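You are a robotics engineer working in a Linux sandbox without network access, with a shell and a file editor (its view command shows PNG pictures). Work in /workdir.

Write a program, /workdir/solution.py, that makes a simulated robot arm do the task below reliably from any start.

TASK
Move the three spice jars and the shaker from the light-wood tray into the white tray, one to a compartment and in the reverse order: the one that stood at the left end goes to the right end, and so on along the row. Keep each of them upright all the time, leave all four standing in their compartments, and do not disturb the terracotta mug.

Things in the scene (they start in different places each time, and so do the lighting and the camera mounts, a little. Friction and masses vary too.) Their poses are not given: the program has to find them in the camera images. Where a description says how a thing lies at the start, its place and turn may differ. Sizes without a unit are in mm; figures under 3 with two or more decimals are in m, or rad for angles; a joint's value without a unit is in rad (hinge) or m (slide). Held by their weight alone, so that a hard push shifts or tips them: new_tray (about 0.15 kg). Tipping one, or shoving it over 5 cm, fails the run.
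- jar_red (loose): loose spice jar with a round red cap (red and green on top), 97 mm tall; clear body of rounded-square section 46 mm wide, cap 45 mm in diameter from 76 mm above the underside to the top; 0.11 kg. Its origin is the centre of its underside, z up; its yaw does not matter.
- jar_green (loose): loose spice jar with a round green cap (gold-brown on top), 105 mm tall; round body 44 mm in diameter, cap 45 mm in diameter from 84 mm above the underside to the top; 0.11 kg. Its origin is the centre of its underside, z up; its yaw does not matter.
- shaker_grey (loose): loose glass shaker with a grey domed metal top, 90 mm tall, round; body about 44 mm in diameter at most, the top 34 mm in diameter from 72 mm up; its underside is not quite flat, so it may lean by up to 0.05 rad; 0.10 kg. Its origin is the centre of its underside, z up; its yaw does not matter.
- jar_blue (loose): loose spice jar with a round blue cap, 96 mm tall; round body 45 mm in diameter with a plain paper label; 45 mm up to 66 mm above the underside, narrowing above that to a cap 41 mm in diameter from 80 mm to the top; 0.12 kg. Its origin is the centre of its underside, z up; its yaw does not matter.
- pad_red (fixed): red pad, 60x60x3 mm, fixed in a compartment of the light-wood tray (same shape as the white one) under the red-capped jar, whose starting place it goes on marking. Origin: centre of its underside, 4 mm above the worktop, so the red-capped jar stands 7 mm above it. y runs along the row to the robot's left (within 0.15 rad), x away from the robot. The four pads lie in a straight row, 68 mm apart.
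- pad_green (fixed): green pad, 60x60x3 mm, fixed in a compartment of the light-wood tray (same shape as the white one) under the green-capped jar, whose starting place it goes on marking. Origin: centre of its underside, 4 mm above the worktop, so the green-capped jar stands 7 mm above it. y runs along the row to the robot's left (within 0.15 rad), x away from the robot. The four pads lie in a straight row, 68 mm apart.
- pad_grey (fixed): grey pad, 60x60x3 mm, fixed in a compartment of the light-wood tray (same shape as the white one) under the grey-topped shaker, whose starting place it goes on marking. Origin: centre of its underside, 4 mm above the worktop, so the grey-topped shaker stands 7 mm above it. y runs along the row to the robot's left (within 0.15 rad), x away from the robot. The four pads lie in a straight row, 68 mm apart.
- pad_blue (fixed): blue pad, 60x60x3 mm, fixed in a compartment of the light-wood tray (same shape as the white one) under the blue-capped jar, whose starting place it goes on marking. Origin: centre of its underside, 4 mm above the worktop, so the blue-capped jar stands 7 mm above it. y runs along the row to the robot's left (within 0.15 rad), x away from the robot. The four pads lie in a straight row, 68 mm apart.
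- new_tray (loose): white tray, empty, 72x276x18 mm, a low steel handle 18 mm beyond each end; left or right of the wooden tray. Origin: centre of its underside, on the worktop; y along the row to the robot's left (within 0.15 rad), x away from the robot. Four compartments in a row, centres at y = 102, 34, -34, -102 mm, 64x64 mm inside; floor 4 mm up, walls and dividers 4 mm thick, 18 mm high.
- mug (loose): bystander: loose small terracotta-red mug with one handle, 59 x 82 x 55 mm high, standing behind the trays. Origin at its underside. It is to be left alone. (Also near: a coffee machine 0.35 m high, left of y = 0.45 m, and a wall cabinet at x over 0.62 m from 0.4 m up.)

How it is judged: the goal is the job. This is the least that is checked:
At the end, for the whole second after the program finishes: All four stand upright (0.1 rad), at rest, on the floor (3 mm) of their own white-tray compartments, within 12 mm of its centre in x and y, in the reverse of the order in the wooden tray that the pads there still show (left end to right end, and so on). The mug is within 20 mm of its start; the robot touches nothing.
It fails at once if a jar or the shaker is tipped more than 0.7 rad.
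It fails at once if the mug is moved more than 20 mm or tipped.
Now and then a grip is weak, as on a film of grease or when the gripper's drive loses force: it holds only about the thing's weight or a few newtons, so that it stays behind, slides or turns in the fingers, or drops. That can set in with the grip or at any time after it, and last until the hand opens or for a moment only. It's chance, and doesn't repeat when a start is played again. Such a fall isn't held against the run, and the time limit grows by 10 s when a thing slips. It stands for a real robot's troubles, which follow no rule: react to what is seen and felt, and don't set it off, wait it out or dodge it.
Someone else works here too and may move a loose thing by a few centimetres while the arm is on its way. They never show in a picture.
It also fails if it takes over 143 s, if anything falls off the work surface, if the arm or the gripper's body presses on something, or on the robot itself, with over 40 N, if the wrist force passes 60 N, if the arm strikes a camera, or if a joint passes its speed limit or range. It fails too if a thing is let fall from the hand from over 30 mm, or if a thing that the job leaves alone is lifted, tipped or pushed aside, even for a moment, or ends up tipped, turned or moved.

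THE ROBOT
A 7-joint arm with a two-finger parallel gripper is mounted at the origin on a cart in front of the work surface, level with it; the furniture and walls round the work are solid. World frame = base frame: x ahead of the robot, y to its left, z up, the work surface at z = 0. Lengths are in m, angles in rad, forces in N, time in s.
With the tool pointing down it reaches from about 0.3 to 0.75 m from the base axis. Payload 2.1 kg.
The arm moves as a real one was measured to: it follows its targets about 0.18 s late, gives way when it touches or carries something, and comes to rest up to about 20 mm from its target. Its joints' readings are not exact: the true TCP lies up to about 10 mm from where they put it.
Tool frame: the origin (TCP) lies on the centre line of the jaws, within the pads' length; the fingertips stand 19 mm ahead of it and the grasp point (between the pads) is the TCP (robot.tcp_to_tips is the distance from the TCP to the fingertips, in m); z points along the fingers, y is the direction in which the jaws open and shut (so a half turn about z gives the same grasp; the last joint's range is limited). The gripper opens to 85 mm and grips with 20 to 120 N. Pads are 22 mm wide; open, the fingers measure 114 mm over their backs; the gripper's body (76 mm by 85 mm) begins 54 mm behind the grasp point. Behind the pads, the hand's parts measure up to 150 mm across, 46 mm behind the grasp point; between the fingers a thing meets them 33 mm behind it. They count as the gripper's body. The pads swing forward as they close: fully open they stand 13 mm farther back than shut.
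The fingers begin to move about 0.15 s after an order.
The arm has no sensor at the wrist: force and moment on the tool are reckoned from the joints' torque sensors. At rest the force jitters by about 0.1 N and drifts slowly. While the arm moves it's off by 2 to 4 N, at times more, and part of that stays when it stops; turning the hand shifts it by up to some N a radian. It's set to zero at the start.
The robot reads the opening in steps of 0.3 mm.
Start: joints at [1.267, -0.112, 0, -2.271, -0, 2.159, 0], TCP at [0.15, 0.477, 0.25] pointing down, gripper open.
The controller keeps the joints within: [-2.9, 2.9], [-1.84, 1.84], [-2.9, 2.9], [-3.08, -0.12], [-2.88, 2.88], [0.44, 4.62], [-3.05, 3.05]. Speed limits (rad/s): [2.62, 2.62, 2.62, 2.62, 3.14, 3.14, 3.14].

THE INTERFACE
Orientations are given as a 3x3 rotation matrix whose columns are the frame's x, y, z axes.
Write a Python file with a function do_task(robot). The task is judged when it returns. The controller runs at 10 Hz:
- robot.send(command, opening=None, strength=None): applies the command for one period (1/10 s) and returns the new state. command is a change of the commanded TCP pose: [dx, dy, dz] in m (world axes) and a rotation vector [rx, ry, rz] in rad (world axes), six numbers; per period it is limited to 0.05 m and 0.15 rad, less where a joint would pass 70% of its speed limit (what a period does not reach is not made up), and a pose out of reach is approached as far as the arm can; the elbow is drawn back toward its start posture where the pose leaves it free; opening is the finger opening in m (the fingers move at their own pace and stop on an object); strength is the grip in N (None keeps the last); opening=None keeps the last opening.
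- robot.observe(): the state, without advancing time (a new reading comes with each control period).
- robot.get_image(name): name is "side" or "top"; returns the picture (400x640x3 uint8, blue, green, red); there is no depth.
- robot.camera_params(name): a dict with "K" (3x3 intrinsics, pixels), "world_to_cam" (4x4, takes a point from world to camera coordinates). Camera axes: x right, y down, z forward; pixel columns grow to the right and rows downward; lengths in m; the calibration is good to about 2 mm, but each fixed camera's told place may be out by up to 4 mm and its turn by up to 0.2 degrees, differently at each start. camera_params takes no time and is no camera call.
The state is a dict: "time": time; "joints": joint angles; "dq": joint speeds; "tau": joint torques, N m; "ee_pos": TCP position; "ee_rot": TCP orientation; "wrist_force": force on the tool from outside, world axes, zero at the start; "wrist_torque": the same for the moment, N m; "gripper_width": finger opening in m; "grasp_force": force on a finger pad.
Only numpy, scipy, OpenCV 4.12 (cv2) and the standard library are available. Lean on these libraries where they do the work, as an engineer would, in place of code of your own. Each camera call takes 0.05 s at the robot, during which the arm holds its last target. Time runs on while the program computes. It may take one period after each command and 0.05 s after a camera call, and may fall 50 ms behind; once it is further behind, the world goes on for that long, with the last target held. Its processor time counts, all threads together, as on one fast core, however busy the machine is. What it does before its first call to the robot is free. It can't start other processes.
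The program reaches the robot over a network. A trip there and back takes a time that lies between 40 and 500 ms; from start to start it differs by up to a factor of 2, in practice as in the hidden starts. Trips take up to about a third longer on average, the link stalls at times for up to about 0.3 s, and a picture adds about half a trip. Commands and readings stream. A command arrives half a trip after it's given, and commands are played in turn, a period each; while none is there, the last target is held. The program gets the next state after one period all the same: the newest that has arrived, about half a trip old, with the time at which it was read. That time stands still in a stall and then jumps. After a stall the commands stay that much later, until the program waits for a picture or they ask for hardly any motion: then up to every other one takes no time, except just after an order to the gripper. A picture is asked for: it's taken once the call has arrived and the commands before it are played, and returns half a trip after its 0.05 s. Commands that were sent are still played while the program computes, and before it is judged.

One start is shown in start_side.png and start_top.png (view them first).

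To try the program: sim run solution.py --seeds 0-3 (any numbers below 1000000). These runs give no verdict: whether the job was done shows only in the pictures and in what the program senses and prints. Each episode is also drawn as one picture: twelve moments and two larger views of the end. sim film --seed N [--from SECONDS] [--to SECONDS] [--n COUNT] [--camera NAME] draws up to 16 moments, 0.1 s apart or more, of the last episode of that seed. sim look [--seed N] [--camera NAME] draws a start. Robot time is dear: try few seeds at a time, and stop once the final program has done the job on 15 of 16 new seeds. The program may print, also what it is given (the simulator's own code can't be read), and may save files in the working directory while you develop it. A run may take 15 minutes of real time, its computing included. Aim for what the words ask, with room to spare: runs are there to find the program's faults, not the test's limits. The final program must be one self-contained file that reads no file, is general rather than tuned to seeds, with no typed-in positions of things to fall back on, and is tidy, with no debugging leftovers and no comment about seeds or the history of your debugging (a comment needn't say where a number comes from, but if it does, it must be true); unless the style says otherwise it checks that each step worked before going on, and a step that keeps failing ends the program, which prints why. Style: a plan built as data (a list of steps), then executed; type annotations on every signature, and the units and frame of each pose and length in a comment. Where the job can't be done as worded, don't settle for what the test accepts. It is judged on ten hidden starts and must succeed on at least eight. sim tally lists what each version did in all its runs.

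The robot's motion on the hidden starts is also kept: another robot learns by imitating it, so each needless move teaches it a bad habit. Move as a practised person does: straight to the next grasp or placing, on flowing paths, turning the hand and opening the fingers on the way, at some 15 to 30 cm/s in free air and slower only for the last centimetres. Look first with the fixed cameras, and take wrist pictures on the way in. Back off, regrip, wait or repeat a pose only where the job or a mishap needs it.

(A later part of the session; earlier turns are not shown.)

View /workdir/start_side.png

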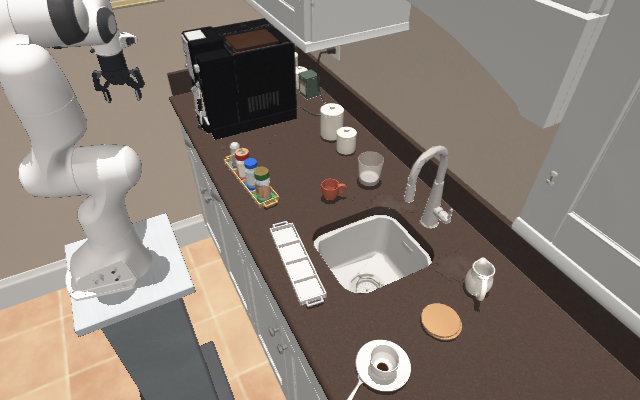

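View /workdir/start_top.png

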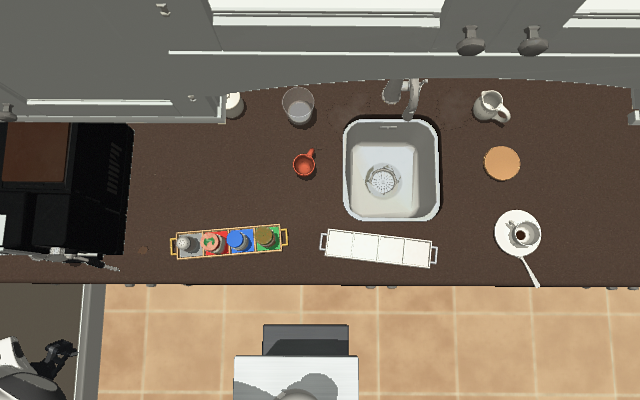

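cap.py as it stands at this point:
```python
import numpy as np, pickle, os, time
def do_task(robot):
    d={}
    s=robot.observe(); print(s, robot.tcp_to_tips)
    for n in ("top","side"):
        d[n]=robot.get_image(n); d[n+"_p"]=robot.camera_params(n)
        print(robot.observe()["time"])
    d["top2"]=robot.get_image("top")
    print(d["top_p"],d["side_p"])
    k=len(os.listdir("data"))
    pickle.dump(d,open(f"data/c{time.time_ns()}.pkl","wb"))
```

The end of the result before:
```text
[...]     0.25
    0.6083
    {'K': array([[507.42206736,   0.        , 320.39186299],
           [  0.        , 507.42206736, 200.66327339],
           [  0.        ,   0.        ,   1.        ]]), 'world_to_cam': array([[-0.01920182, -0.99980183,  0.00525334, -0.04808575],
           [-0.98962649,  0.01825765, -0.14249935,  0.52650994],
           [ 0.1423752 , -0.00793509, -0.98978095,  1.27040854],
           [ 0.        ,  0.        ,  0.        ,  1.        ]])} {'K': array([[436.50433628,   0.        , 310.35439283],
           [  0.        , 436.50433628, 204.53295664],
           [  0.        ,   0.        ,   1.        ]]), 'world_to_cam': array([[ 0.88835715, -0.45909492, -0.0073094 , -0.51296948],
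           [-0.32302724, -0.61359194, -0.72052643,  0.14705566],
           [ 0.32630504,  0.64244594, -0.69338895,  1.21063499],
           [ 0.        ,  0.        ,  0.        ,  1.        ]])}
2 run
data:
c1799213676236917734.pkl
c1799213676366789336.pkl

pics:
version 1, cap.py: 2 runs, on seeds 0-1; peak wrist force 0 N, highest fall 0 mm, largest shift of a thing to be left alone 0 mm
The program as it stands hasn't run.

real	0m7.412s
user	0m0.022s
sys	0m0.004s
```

```bash
cd /workdir; sed -i '/print/d' cap.py; sed -i 's/^    d={}/    d={}/' cap.py; cat cap.py; sim run cap.py --seeds 2-9 | grep seed; ls data pics; cat > v.py <<'E'
import pickle,glob,cv2,numpy as np
fs=sorted(glob.glob('data/c*.pkl'))
T=[];S=[]
for f in fs:
    d=pickle.load(open(f,'rb'))
    T.append(cv2.resize(d['top'][190:300,130:490],None,fx=2.7,fy=2.7,interpolation=cv2.INTER_CUBIC))
    S.append(cv2.resize(d['side'][110:340,190:370],None,fx=2.2,fy=2.2,interpolation=cv2.INTER_CUBIC))
    print(np.std(d['top'].astype(float)-d['top2']))
cv2.imwrite('t.png',np.vstack([np.hstack(T[i:i+2]) for i in range(0,10,2)]))
cv2.imwrite('s.png',np.vstack([np.hstack(S[i:i+5]) for i in range(0,10,5)]))
E
python3 v.py
```

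View /workdir/t.png

View /workdir/s.png

```text
import numpy as np, pickle, os, time
def do_task(robot):
    d={}
    for n in ("top","side"):
        d[n]=robot.get_image(n); d[n+"_p"]=robot.camera_params(n)
    d["top2"]=robot.get_image("top")
    k=len(os.listdir("data"))
    pickle.dump(d,open(f"data/c{time.time_ns()}.pkl","wb"))
seed 2: ran (2.02 s)
seed 3: ran (2.02 s)
seed 4: ran (2.2 s)
seed 5: ran (2.56 s)
seed 6: ran (2.18 s)
seed 7: ran (2.33 s)
seed 8: ran (2.18 s)
seed 9: ran (1.96 s)
data:
c1799213676236917734.pkl
c1799213676366789336.pkl
c1799213857852698809.pkl
c1799213858391647267.pkl
c1799213858794762103.pkl
c1799213859305138002.pkl
c1799213864885933390.pkl
c1799213865791199226.pkl
c1799213868045869881.pkl
c1799213868372581742.pkl

pics:
0.8697236925072962
0.8331267956119669
0.8287092221842355
0.898838756225909
0.8599662641655554
0.8978476367078071
0.8703216460315107
0.8844347328490973
0.8731401755691728
0.98133791817064
```

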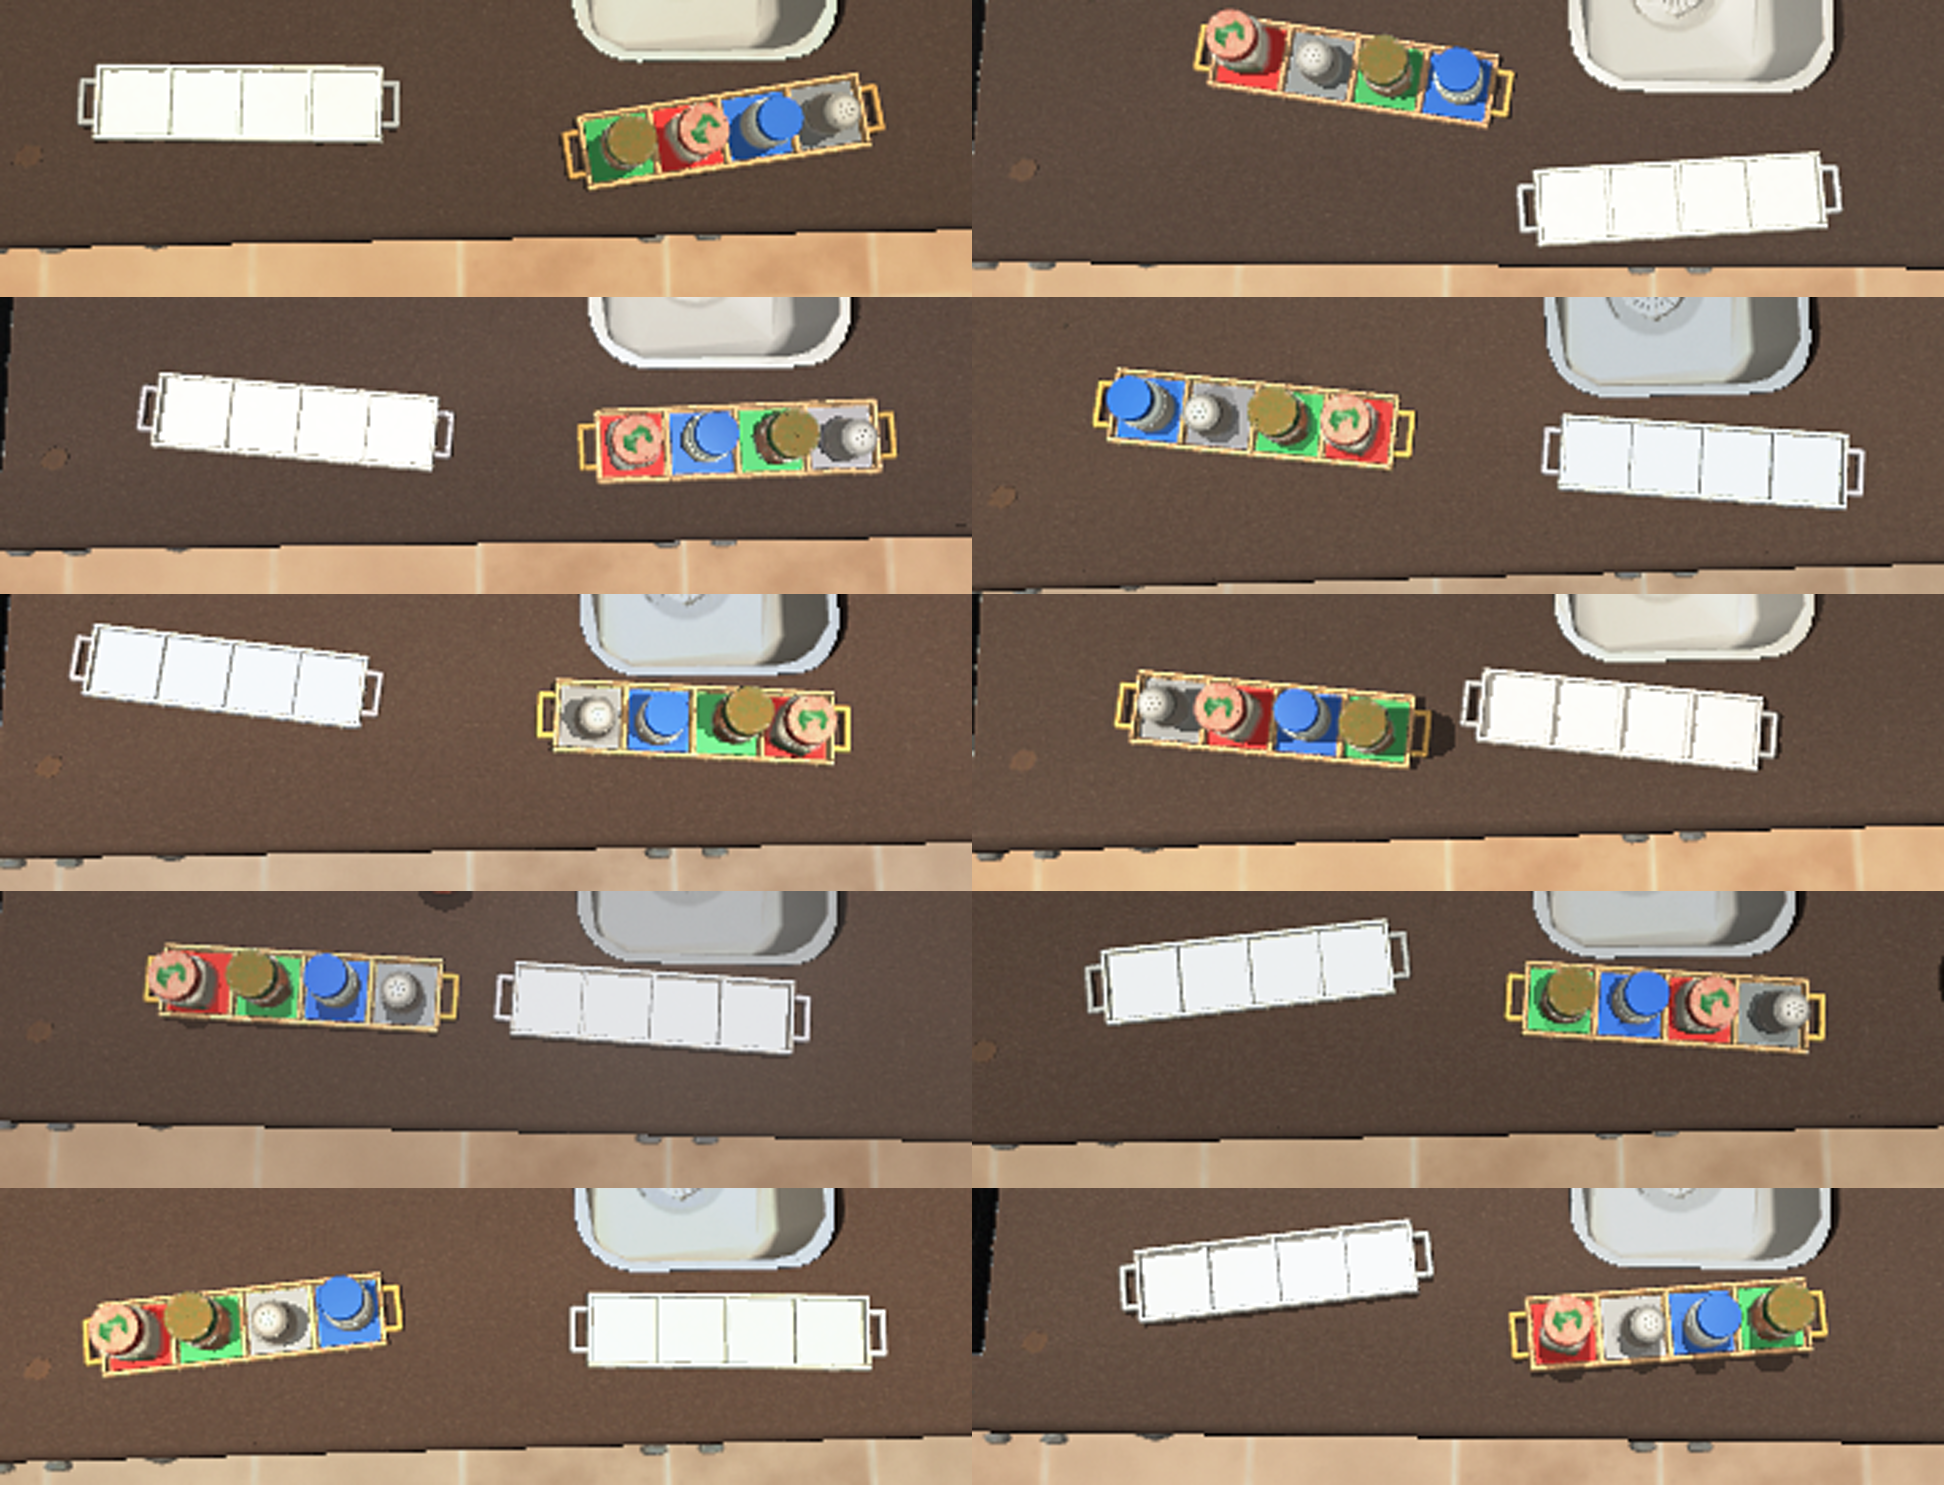

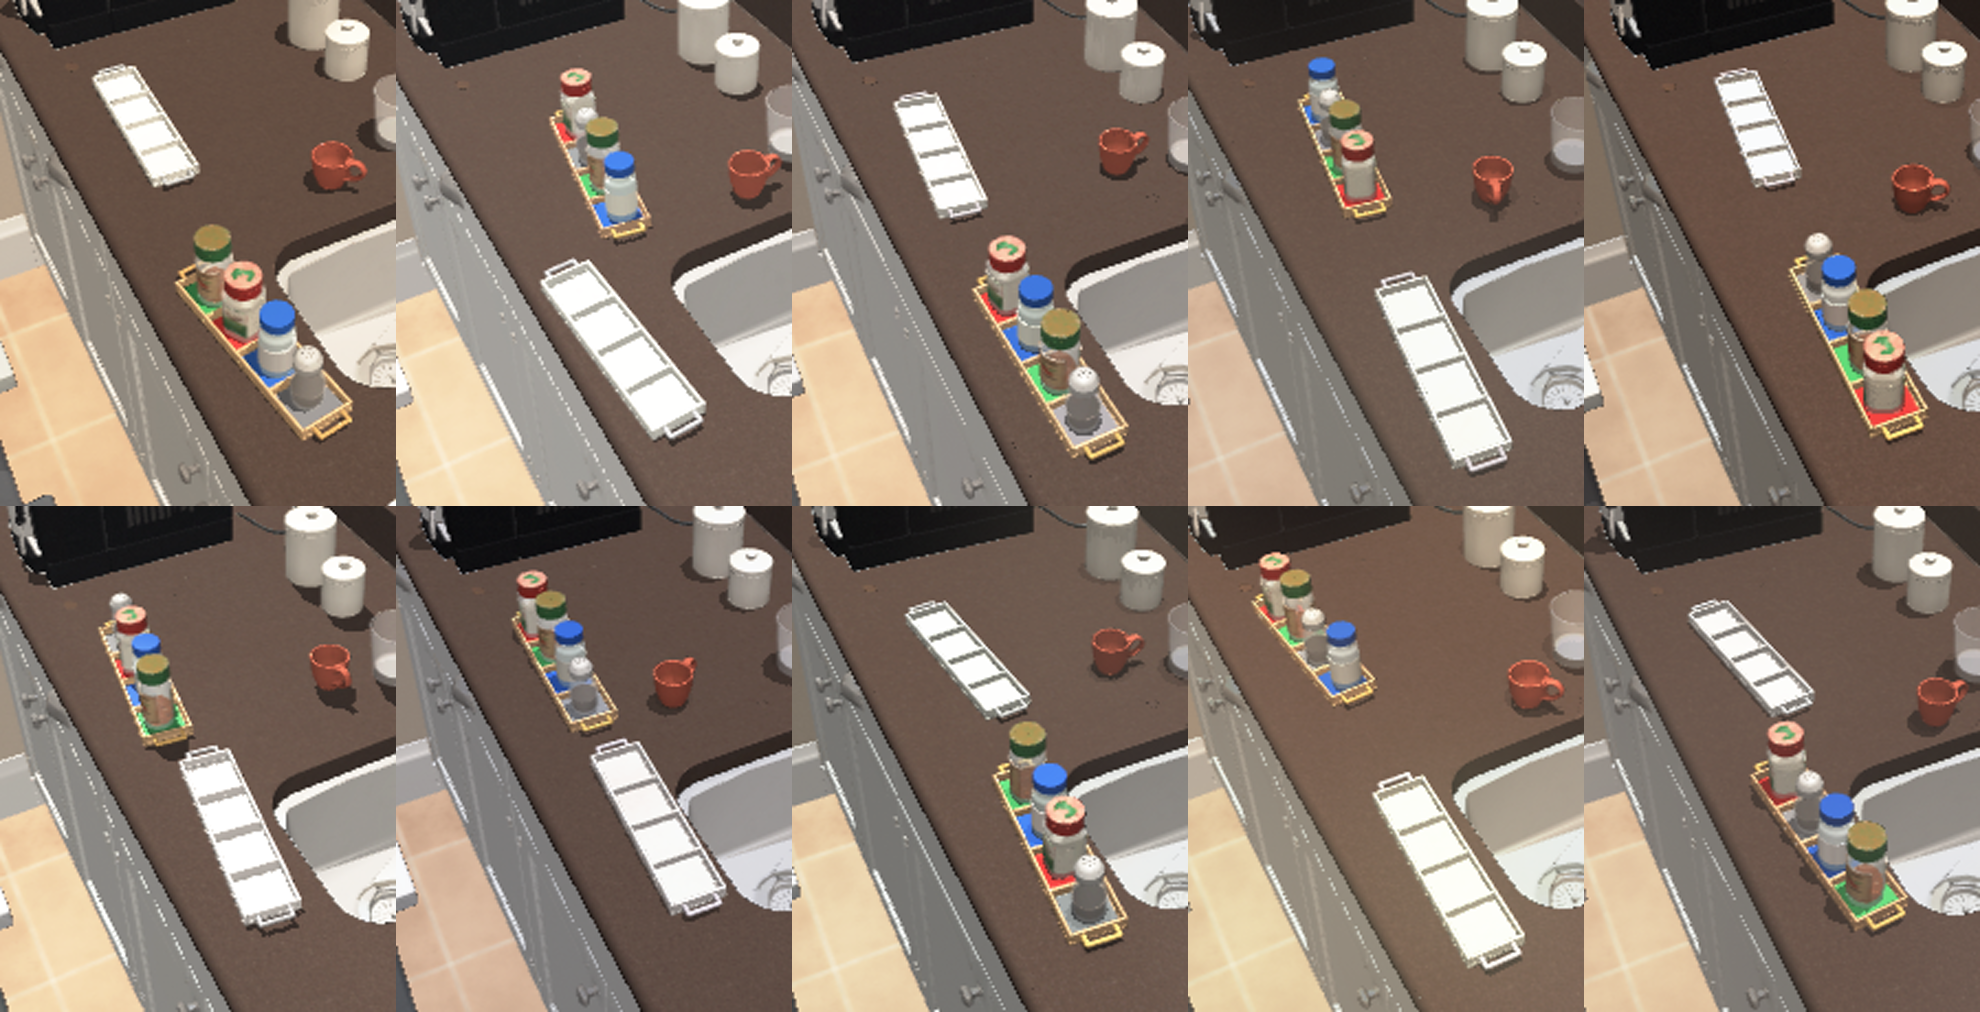

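```bash
cd /workdir; cat > ex1.py <<'E'
import numpy as np, pickle, time
from scipy.spatial.transform import Rotation as Ro
def do_task(robot):
    s=robot.observe(); p=s["ee_pos"].copy(); R=s["ee_rot"].copy()
    log=[];pics=[]
    def snap():
        d={n:robot.get_image(n) for n in("top","side")}; d["s"]=robot.observe(); d["cmd"]=p.copy(); pics.append(d)
    def go(q,Rq,op,v=0.2,hold=10):
        nonlocal p,R
        q=np.array(q);n=max(6,int(np.linalg.norm(q-p)/v*10)+3);p0=p.copy();rv=Ro.from_matrix(Rq@R.T).as_rotvec();u0=0
        for i in range(1,n+1+hold):
            t=min(1,i/n);u=t*t*(3-2*t)
            s=robot.send(np.r_[(q-p0)*(u-u0),rv*(u-u0)],op);u0=u;p=p0+(q-p0)*u
            log.append((p.copy(),s))
        R=Rq
        print(q,np.round((s["ee_pos"]-q)*1e3,1),np.round(Ro.from_matrix(s["ee_rot"]@Rq.T).as_rotvec(),3),np.round(s["wrist_force"],1))
    D=np.array([[0,1,0],[1,0,0],[0,0,-1.]])
    snap()
    for q in [(.3,.3,.22),(.38,.25,.16),(.38,.12,.16),(.38,0,.16),(.38,-.15,.16),(.38,-.3,.16),(.38,-.3,.24),(.38,.2,.24),(.38,.2,.09)]:
        go(q,D,.085);snap()
    go((.38,.2,.09),D,.045);snap()
    pickle.dump(dict(log=log,pics=pics,cam={n:robot.camera_params(n) for n in("top","side")}),open(f"data/e{time.time_ns()}.pkl","wb"))
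E
sim run ex1.py --seeds 0; cat > v2.py <<'E'
import pickle,glob,cv2,numpy as np
d=pickle.load(open(sorted(glob.glob('data/e*.pkl'))[-1],'rb'))
def pr(c,p):
    q=c['K']@(c['world_to_cam']@np.r_[p,1])[:3];return q[:2]/q[2]
rows=[]
for n in('top','side'):
    r=[]
    for P in d['pics']:
        u=pr(d['cam'][n],P['s']['ee_pos']);k=3
        M=np.array([[k,0,165-k*u[0]],[0,k,(165 if n=='top' else 220)-k*u[1]]])
        im=cv2.warpAffine(P[n],M,(330,330),flags=cv2.INTER_CUBIC);cv2.circle(im,(165,165 if n=='top' else 220),2,(0,0,255),-1);r.append(im)
    r.append(r[0]*0)
    rows+=[np.hstack(r[:6]),np.hstack(r[6:])]
cv2.imwrite('t.png',np.vstack(rows))
for c,s in d['log'][:75]: print(round(s['time'],2),np.round(c*1e3),np.round((s['ee_pos']-c)*1e3,1),np.round(s['wrist_force'],1))
for c,s in d['log'][-40:]: print(round(s['time'],2),np.round(c*1e3),np.round((s['ee_pos']-c)*1e3,1),np.round(s['wrist_force'],1),s['gripper_width'])
E
python3 v2.py; python3 -c "import matplotlib"
```

View /workdir/t.png

```text
seed 0: ran (30.63 s)
  peaks (forces smoothed over 0.04 s; joint_speed as a share of its limit): {'wrist_N': 1.19, 'joint_speed': 0.24}
  printed:
    [0.3  0.3  0.22] [ 1.1  3.5 -3.1] [-0.015  0.014 -0.018] [-1.7  1.  -1. ]
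    [0.38 0.25 0.16] [-5.1 -2.9 -1.9] [-0.01   0.001 -0.012] [-2.7 -0.5 -0.4]
    [0.38 0.12 0.16] [ 1.7  2.8 -3.1] [-0.004  0.018 -0.018] [-1.1  1.2 -0.2]
    [0.38 0.   0.16] [ 2.7  1.5 -3.7] [-0.003  0.018 -0.016] [-1.8  1.1  0.1]
    [ 0.38 -0.15  0.16] [-6.7  5.1 -0.3] [ 0.005  0.009 -0.013] [-3.4  1.  -0. ]
    [ 0.38 -0.3   0.16] [-3.8  3.7 -2.5] [-0.008  0.003 -0.011] [-2.4  1.6 -0.1]
    [ 0.38 -0.3   0.24] [ 1.3  1.8 -2.5] [ 0.003 -0.002 -0.011] [-0.8 -0.1 -0. ]
    [0.38 0.2  0.24] [-7.5 -1.7 -1. ] [0.012 0.014 0.013] [-1.7 -0.3 -0.5]
    [0.38 0.2  0.09] [-4.1  0.5 -2.7] [0.012 0.023 0.011] [-2.4  0.2  2.1]
    [0.38 0.2  0.09] [-4.   0.3 -2.8] [0.011 0.023 0.011] [-2.6 -0.1  1.4]
seed 0 drawn, picture: /workdir/pics/film_11_0.png
1 run
0.69 [152. 474. 247.] [-2.2  2.6  0.4] [-0.1 -0.3 -0. ]
0.81 [158. 467. 246.] [-8.3  9.8  1.5] [-0.  -0.3 -0. ]
0.89 [167. 456. 244.] [-17.8  20.9   3.2] [ 0.  -0.3  0. ]
0.97 [179. 442. 242.] [-29.8  35.    5.4] [ 0.  -0.2 -0. ]
1.12 [193. 425. 239.] [-42.5  50.2   7. ] [-1.4  0.8 -0.4]
1.21 [209. 407. 236.] [-53.1  64.    7.1] [-1.2  1.5 -0.1]
1.3 [225. 388. 234.] [-60.   74.7   6.6] [-2.6  1.6  0.2]
1.38 [241. 370. 231.] [-64.7  83.3   6.5] [-1.1  2.8 -1.8]
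1.5 [256. 352. 228.] [-61.1  82.7   6. ] [-1.6  2.6 -0.7]
1.57 [270. 335. 225.] [-62.2  85.4   6.9] [-1.8  1.4 -0.1]
1.71 [282. 321. 223.] [-51.5  73.3   6.3] [-1.7  0.7 -0.6]
1.77 [292. 310. 222.] [-50.1  71.1   6.6] [-1.5  1.  -0.5]
1.9 [298. 303. 220.] [-37.2  54.4   4.7] [-1.4  0.  -0.5]
2.02 [300. 300. 220.] [-24.   37.3   2.3] [-2.3  0.8 -0.7]
2.12 [300. 300. 220.] [-14.7  24.7   0.4] [-2.6  0.7 -1.1]
2.17 [300. 300. 220.] [-10.5  18.9  -0.6] [-2.   1.2 -0.9]
2.31 [300. 300. 220.] [-3.1  9.1 -2.3] [-1.7  1.1 -0.1]
2.4 [300. 300. 220.] [-0.4  5.5 -3. ] [-2.5  0.9 -1.6]
2.52 [300. 300. 220.] [ 0.6  4.1 -3.4] [-2.1  0.6 -1.1]
2.58 [300. 300. 220.] [ 0.7  4.  -3.5] [-2.   0.7 -0.7]
2.69 [300. 300. 220.] [ 0.6  4.1 -3.4] [-2.1  0.8 -0.9]
2.79 [300. 300. 220.] [ 0.6  4.  -3.2] [-2.2  0.9 -0.9]
2.9 [300. 300. 220.] [ 0.8  3.8 -3.1] [-1.9  0.6 -0.9]
3.0 [300. 300. 220.] [ 1.1  3.5 -3.1] [-1.7  1.  -1. ]
3.83 [303. 298. 217.] [-1.4  4.4 -0.3] [-2.5  0.8 -0.7]
3.94 [312. 292. 211.] [-10.5  10.1   6.5] [-2.5  0.9 -0.7]
4.05 [325. 284. 201.] [-23.3  18.1  16.1] [-2.5  0.9 -0.7]
4.16 [340. 275. 190.] [-37.5  27.   27. ] [-2.5  1.5 -0.3]
4.23 [355. 266. 179.] [-50.7  34.8  37.4] [-2.3  1.1 -0.2]
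4.34 [368. 258. 169.] [-58.   38.   44.5] [-4.5  1.2 -1. ]
4.45 [377. 252. 163.] [-56.8  35.4  45.2] [-2.8  0.6  0.1]
4.51 [380. 250. 160.] [-52.8  32.   42.8] [-3.3  0.3  0.7]
4.66 [380. 250. 160.] [-31.6  15.9  25.8] [-2.6  0.9 -0.2]
4.74 [380. 250. 160.] [-21.8   7.4  15.4] [-2.  -0.1 -1. ]
4.86 [380. 250. 160.] [-12.1  -1.5   3.3] [-2.1 -0.6 -1.1]
4.95 [380. 250. 160.] [-7.9 -4.7 -1.9] [-2.2  0.7 -1.5]
5.04 [380. 250. 160.] [-6.3 -5.2 -3.6] [-2.5  0.3 -0.3]
5.15 [380. 250. 160.] [-5.5 -4.2 -2.9] [-3.2 -0.2 -0.3]
5.22 [380. 250. 160.] [-5.3 -3.4 -2.4] [-3.2 -0.5  0.5]
5.35 [380. 250. 160.] [-5.2 -2.8 -2. ] [-2.8 -0.2 -0.4]
5.46 [380. 250. 160.] [-5.2 -2.8 -1.9] [-2.9 -0.6 -0.4]
5.55 [380. 250. 160.] [-5.1 -2.9 -1.9] [-2.7 -0.5 -0.4]
6.38 [380. 246. 160.] [-5.1  1.6 -1.6] [-2.4 -0.2 -1.1]
6.51 [380. 234. 160.] [-5.  13.5 -1.6] [-2.5 -0.3 -0.9]
6.62 [380. 216. 160.] [-5.  30.8 -1.6] [-2.7  0.  -0.9]
6.72 [380. 196. 160.] [-4.4 50.4 -1.6] [-2.6  1.  -1.1]
6.82 [380. 174. 160.] [-2.5 69.  -1.6] [-3.7  1.7 -1.1]
6.92 [380. 154. 160.] [ 0.8 82.1 -2.5] [-2.7  2.6  0.5]
7.03 [380. 136. 160.] [ 3.8 84.3 -4.9] [-1.9  1.  -1.7]
7.12 [380. 124. 160.] [ 5.5 76.9 -6.6] [-2.1  2.4  0.6]
7.21 [380. 120. 160.] [ 6.5 62.9 -6.9] [-1.7  1.7 -1.5]
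7.31 [380. 120. 160.] [ 7.1 40.9 -6.3] [-1.6  0.2 -1. ]
7.42 [380. 120. 160.] [ 6.5 20.8 -5.1] [-2.3 -0.4 -0.8]
7.51 [380. 120. 160.] [ 5.2  9.4 -4.2] [-1.2  1.5 -0.1]
7.58 [380. 120. 160.] [ 4.   4.5 -3.6] [-1.   0.9 -0.9]
7.72 [380. 120. 160.] [ 2.2  2.8 -3.2] [-0.6  1.7 -1.1]
7.81 [380. 120. 160.] [ 1.7  3.3 -3.4] [-0.5  1.6 -1.1]
7.91 [380. 120. 160.] [ 1.4  3.7 -3.4] [-0.2  1.4 -0.6]
8.02 [380. 120. 160.] [ 1.4  3.6 -3.3] [-0.5  1.2 -0.5]
8.12 [380. 120. 160.] [ 1.6  3.2 -3.2] [-0.5  1.6 -0.5]
8.22 [380. 120. 160.] [ 1.7  2.8 -3.1] [-1.1  1.2 -0.2]
9.03 [380. 116. 160.] [ 1.9  5.7 -2.9] [-1.7  1.  -0.1]
9.13 [380. 105. 160.] [ 1.9 16.7 -2.9] [-1.8  1.  -0.1]
9.18 [380.  89. 160.] [ 1.9 32.7 -2.9] [-1.8  1.  -0.1]
9.29 [380.  70. 160.] [ 1.9 51.1 -3. ] [-1.4  1.2  0.1]
9.42 [380.  50. 160.] [ 2.3 67.2 -3.6] [-2.4  1.2 -0.9]
9.53 [380.  31. 160.] [ 2.9 77.5 -4.5] [-1.6  1.7 -0.6]
9.62 [380.  15. 160.] [ 3.5 80.4 -5.1] [-1.6  2.5 -0.5]
9.74 [380.   4. 160.] [ 4.4 70.3 -5.2] [-1.9  2.1 -0.6]
9.84 [380.   0. 160.] [ 5.  53.5 -4.9] [-1.6  1.3  0.3]
9.94 [380.   0. 160.] [ 5.1 33.5 -4.5] [-1.7  0.5 -0.6]
10.02 [380.   0. 160.] [ 4.8 21.  -4.2] [-3.1  0.7 -0.9]
10.14 [380.   0. 160.] [ 4.   7.  -3.8] [-1.1  0.9 -0.2]
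10.23 [380.   0. 160.] [ 3.5  2.8 -3.7] [-1.6 -0.2 -0.8]
10.31 [380.   0. 160.] [ 3.3  2.  -3.8] [-1.4  0.1 -0.4]
22.77 [380. 200. 240.] [-7.5 -1.8 -1.5] [-1.8 -0.  -0.8] 0.08487
22.88 [380. 200. 240.] [-7.4 -2.  -1.2] [-1.7  0.7 -0.7] 0.08487
22.98 [380. 200. 240.] [-7.5 -1.8 -1.1] [-1.6  0.3 -0.6] 0.08487
23.08 [380. 200. 240.] [-7.5 -1.7 -1. ] [-1.7 -0.3 -0.5] 0.08487
24.05 [380. 200. 236.] [-7.5 -1.6  2.9] [-2.  -0.4 -0.8] 0.08487
24.06 [380. 200. 224.] [-7.5 -1.6 14.3] [-2.  -0.5 -0.8] 0.08487
24.06 [380. 200. 208.] [-7.5 -1.6 31.1] [-2.  -0.5 -0.8] 0.08487
24.34 [380. 200. 187.] [-6.9 -1.2 50.9] [-1.8 -1.3 -0. ] 0.08487
24.45 [380. 200. 165.] [-6.5 -0.8 71.7] [-2.8 -1.1  0.2] 0.08487
24.5 [380. 200. 143.] [-6.3 -0.7 93.2] [-3.4 -0.2  0.2] 0.08487
24.64 [380. 200. 122.] [ -3.9   0.4 108.4] [-3.6  0.3  2.4] 0.08487
24.74 [380. 200. 106.] [ -2.2   1.1 113.6] [-3.1  0.5  1.2] 0.08487
24.82 [380. 200.  94.] [ -1.6   1.2 111.7] [-1.7  0.1  0.8] 0.08487
24.92 [380. 200.  90.] [-1.5  0.9 94.1] [-1.9  0.   0.7] 0.08487
25.05 [380. 200.  90.] [-2.   0.3 62.8] [-2.8  0.8  0.7] 0.08487
25.13 [380. 200.  90.] [-2.4 -0.  44.3] [-1.7  0.4 -0.4] 0.08487
25.24 [380. 200.  90.] [-2.9 -0.2 23.5] [-2.1 -0.9  0.4] 0.08487
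25.35 [380. 200.  90.] [-3.2 -0.   8. ] [-1.7  1.  -0.9] 0.08487
25.42 [380. 200.  90.] [-3.5  0.   1.9] [-0.9  0.5  0.4] 0.08487
25.54 [380. 200.  90.] [-4.1 -0.1 -2.7] [-2.8  0.3  1.1] 0.08487
25.6 [380. 200.  90.] [-4.1  0.  -2.8] [-2.2  0.1  1.7] 0.08487
25.73 [380. 200.  90.] [-4.1  0.4 -2.7] [-2.5  0.2  1.9] 0.08487
25.78 [380. 200.  90.] [-4.1  0.5 -2.7] [-2.4  0.2  2.1] 0.08487
25.78 [380. 200.  90.] [-4.1  0.5 -2.7] [-2.4  0.2  2.1] 0.08487
26.86 [380. 200.  90.] [-4.1  0.3 -2.8] [-2.7 -0.4  1.6] 0.08487
26.92 [380. 200.  90.] [-4.1  0.3 -2.8] [-2.7 -0.4  1.6] 0.08487
26.92 [380. 200.  90.] [-4.1  0.3 -2.8] [-2.7 -0.4  1.6] 0.08487
27.18 [380. 200.  90.] [-4.   0.3 -2.8] [-2.6 -0.3  1.5] 0.076245
27.27 [380. 200.  90.] [-4.1  0.3 -2.8] [-2.5 -0.2  1.5] 0.06348
27.37 [380. 200.  90.] [-4.   0.3 -2.8] [-2.4 -0.4  1.3] 0.048645
27.47 [380. 200.  90.] [-4.   0.3 -2.8] [-2.5 -0.3  1.5] 0.04485
27.55 [380. 200.  90.] [-4.   0.3 -2.8] [-2.5 -0.2  1.4] 0.04485
27.68 [380. 200.  90.] [-4.1  0.3 -2.8] [-2.5 -0.1  1.4] 0.04485
27.77 [380. 200.  90.] [-4.1  0.3 -2.8] [-2.6 -0.2  1.4] 0.04485
27.88 [380. 200.  90.] [-4.1  0.3 -2.8] [-2.6 -0.1  1.4] 0.04485
27.97 [380. 200.  90.] [-4.   0.3 -2.8] [-2.8 -0.2  1.4] 0.04485
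28.07 [380. 200.  90.] [-4.   0.3 -2.8] [-2.7 -0.2  1.6] 0.04485
28.18 [380. 200.  90.] [-4.   0.3 -2.8] [-2.8 -0.1  1.4] 0.04485
28.27 [380. 200.  90.] [-4.   0.3 -2.8] [-2.7 -0.1  1.4] 0.04485
28.38 [380. 200.  90.] [-4.   0.3 -2.8] [-2.6 -0.1  1.4] 0.04485
Traceback (most recent call last):
  File "<string>", line 1, in <module>
    import matplotlib
ModuleNotFoundError: No module named 'matplotlib'
```

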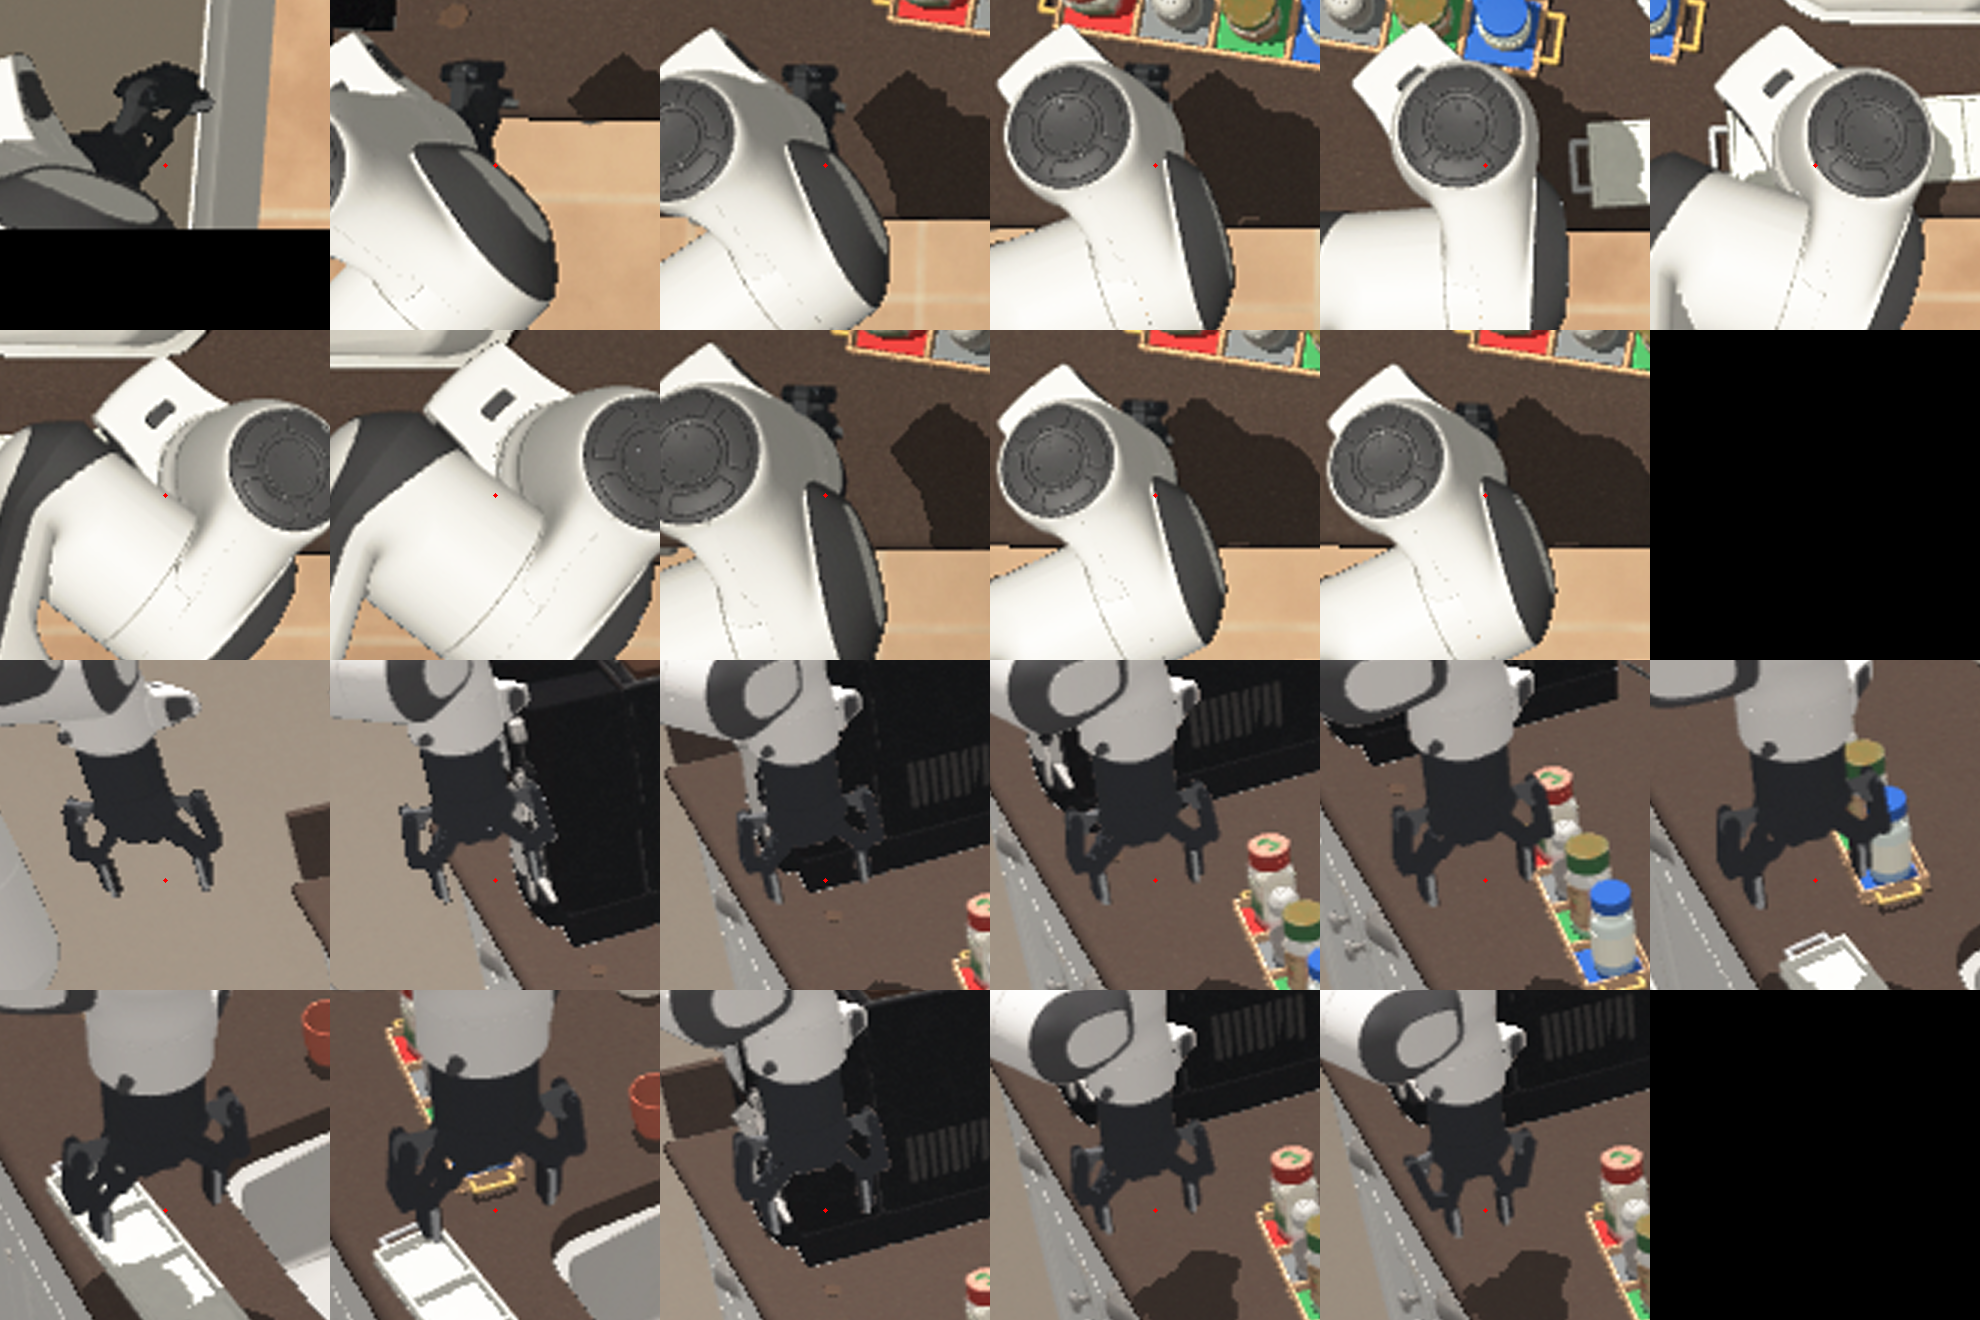

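```bash
cd /workdir; cat > v3.py <<'E'
import pickle,glob,cv2,numpy as np
d=pickle.load(open(sorted(glob.glob('data/e*.pkl'))[-1],'rb'))
cv2.imwrite('s.png',np.hstack([cv2.resize(d['pics'][i]['side'][0:260,110:310],None,fx=3.2,fy=3.2,interpolation=cv2.INTER_CUBIC) for i in (2,4,6)]))
C=[pickle.load(open(f,'rb')) for f in sorted(glob.glob('data/c*.pkl'))]
z=lambda im,k:cv2.resize(im,None,fx=k,fy=k,interpolation=cv2.INTER_NEAREST)
a=np.hstack([z(C[i]['side'][205:320,268:348],8) for i in (0,2,7)])
b=np.hstack([z(C[i]['top'][215:262,340:460],8) for i in (0,2)])
c=np.hstack([z(C[6]['top'][203:250,180:300],8),z(C[9]['top'][215:262,330:450],8)])
cv2.imwrite('t.png',np.vstack([a,b,c]))
E
python3 v3.py
```

View /workdir/s.png

View /workdir/t.png

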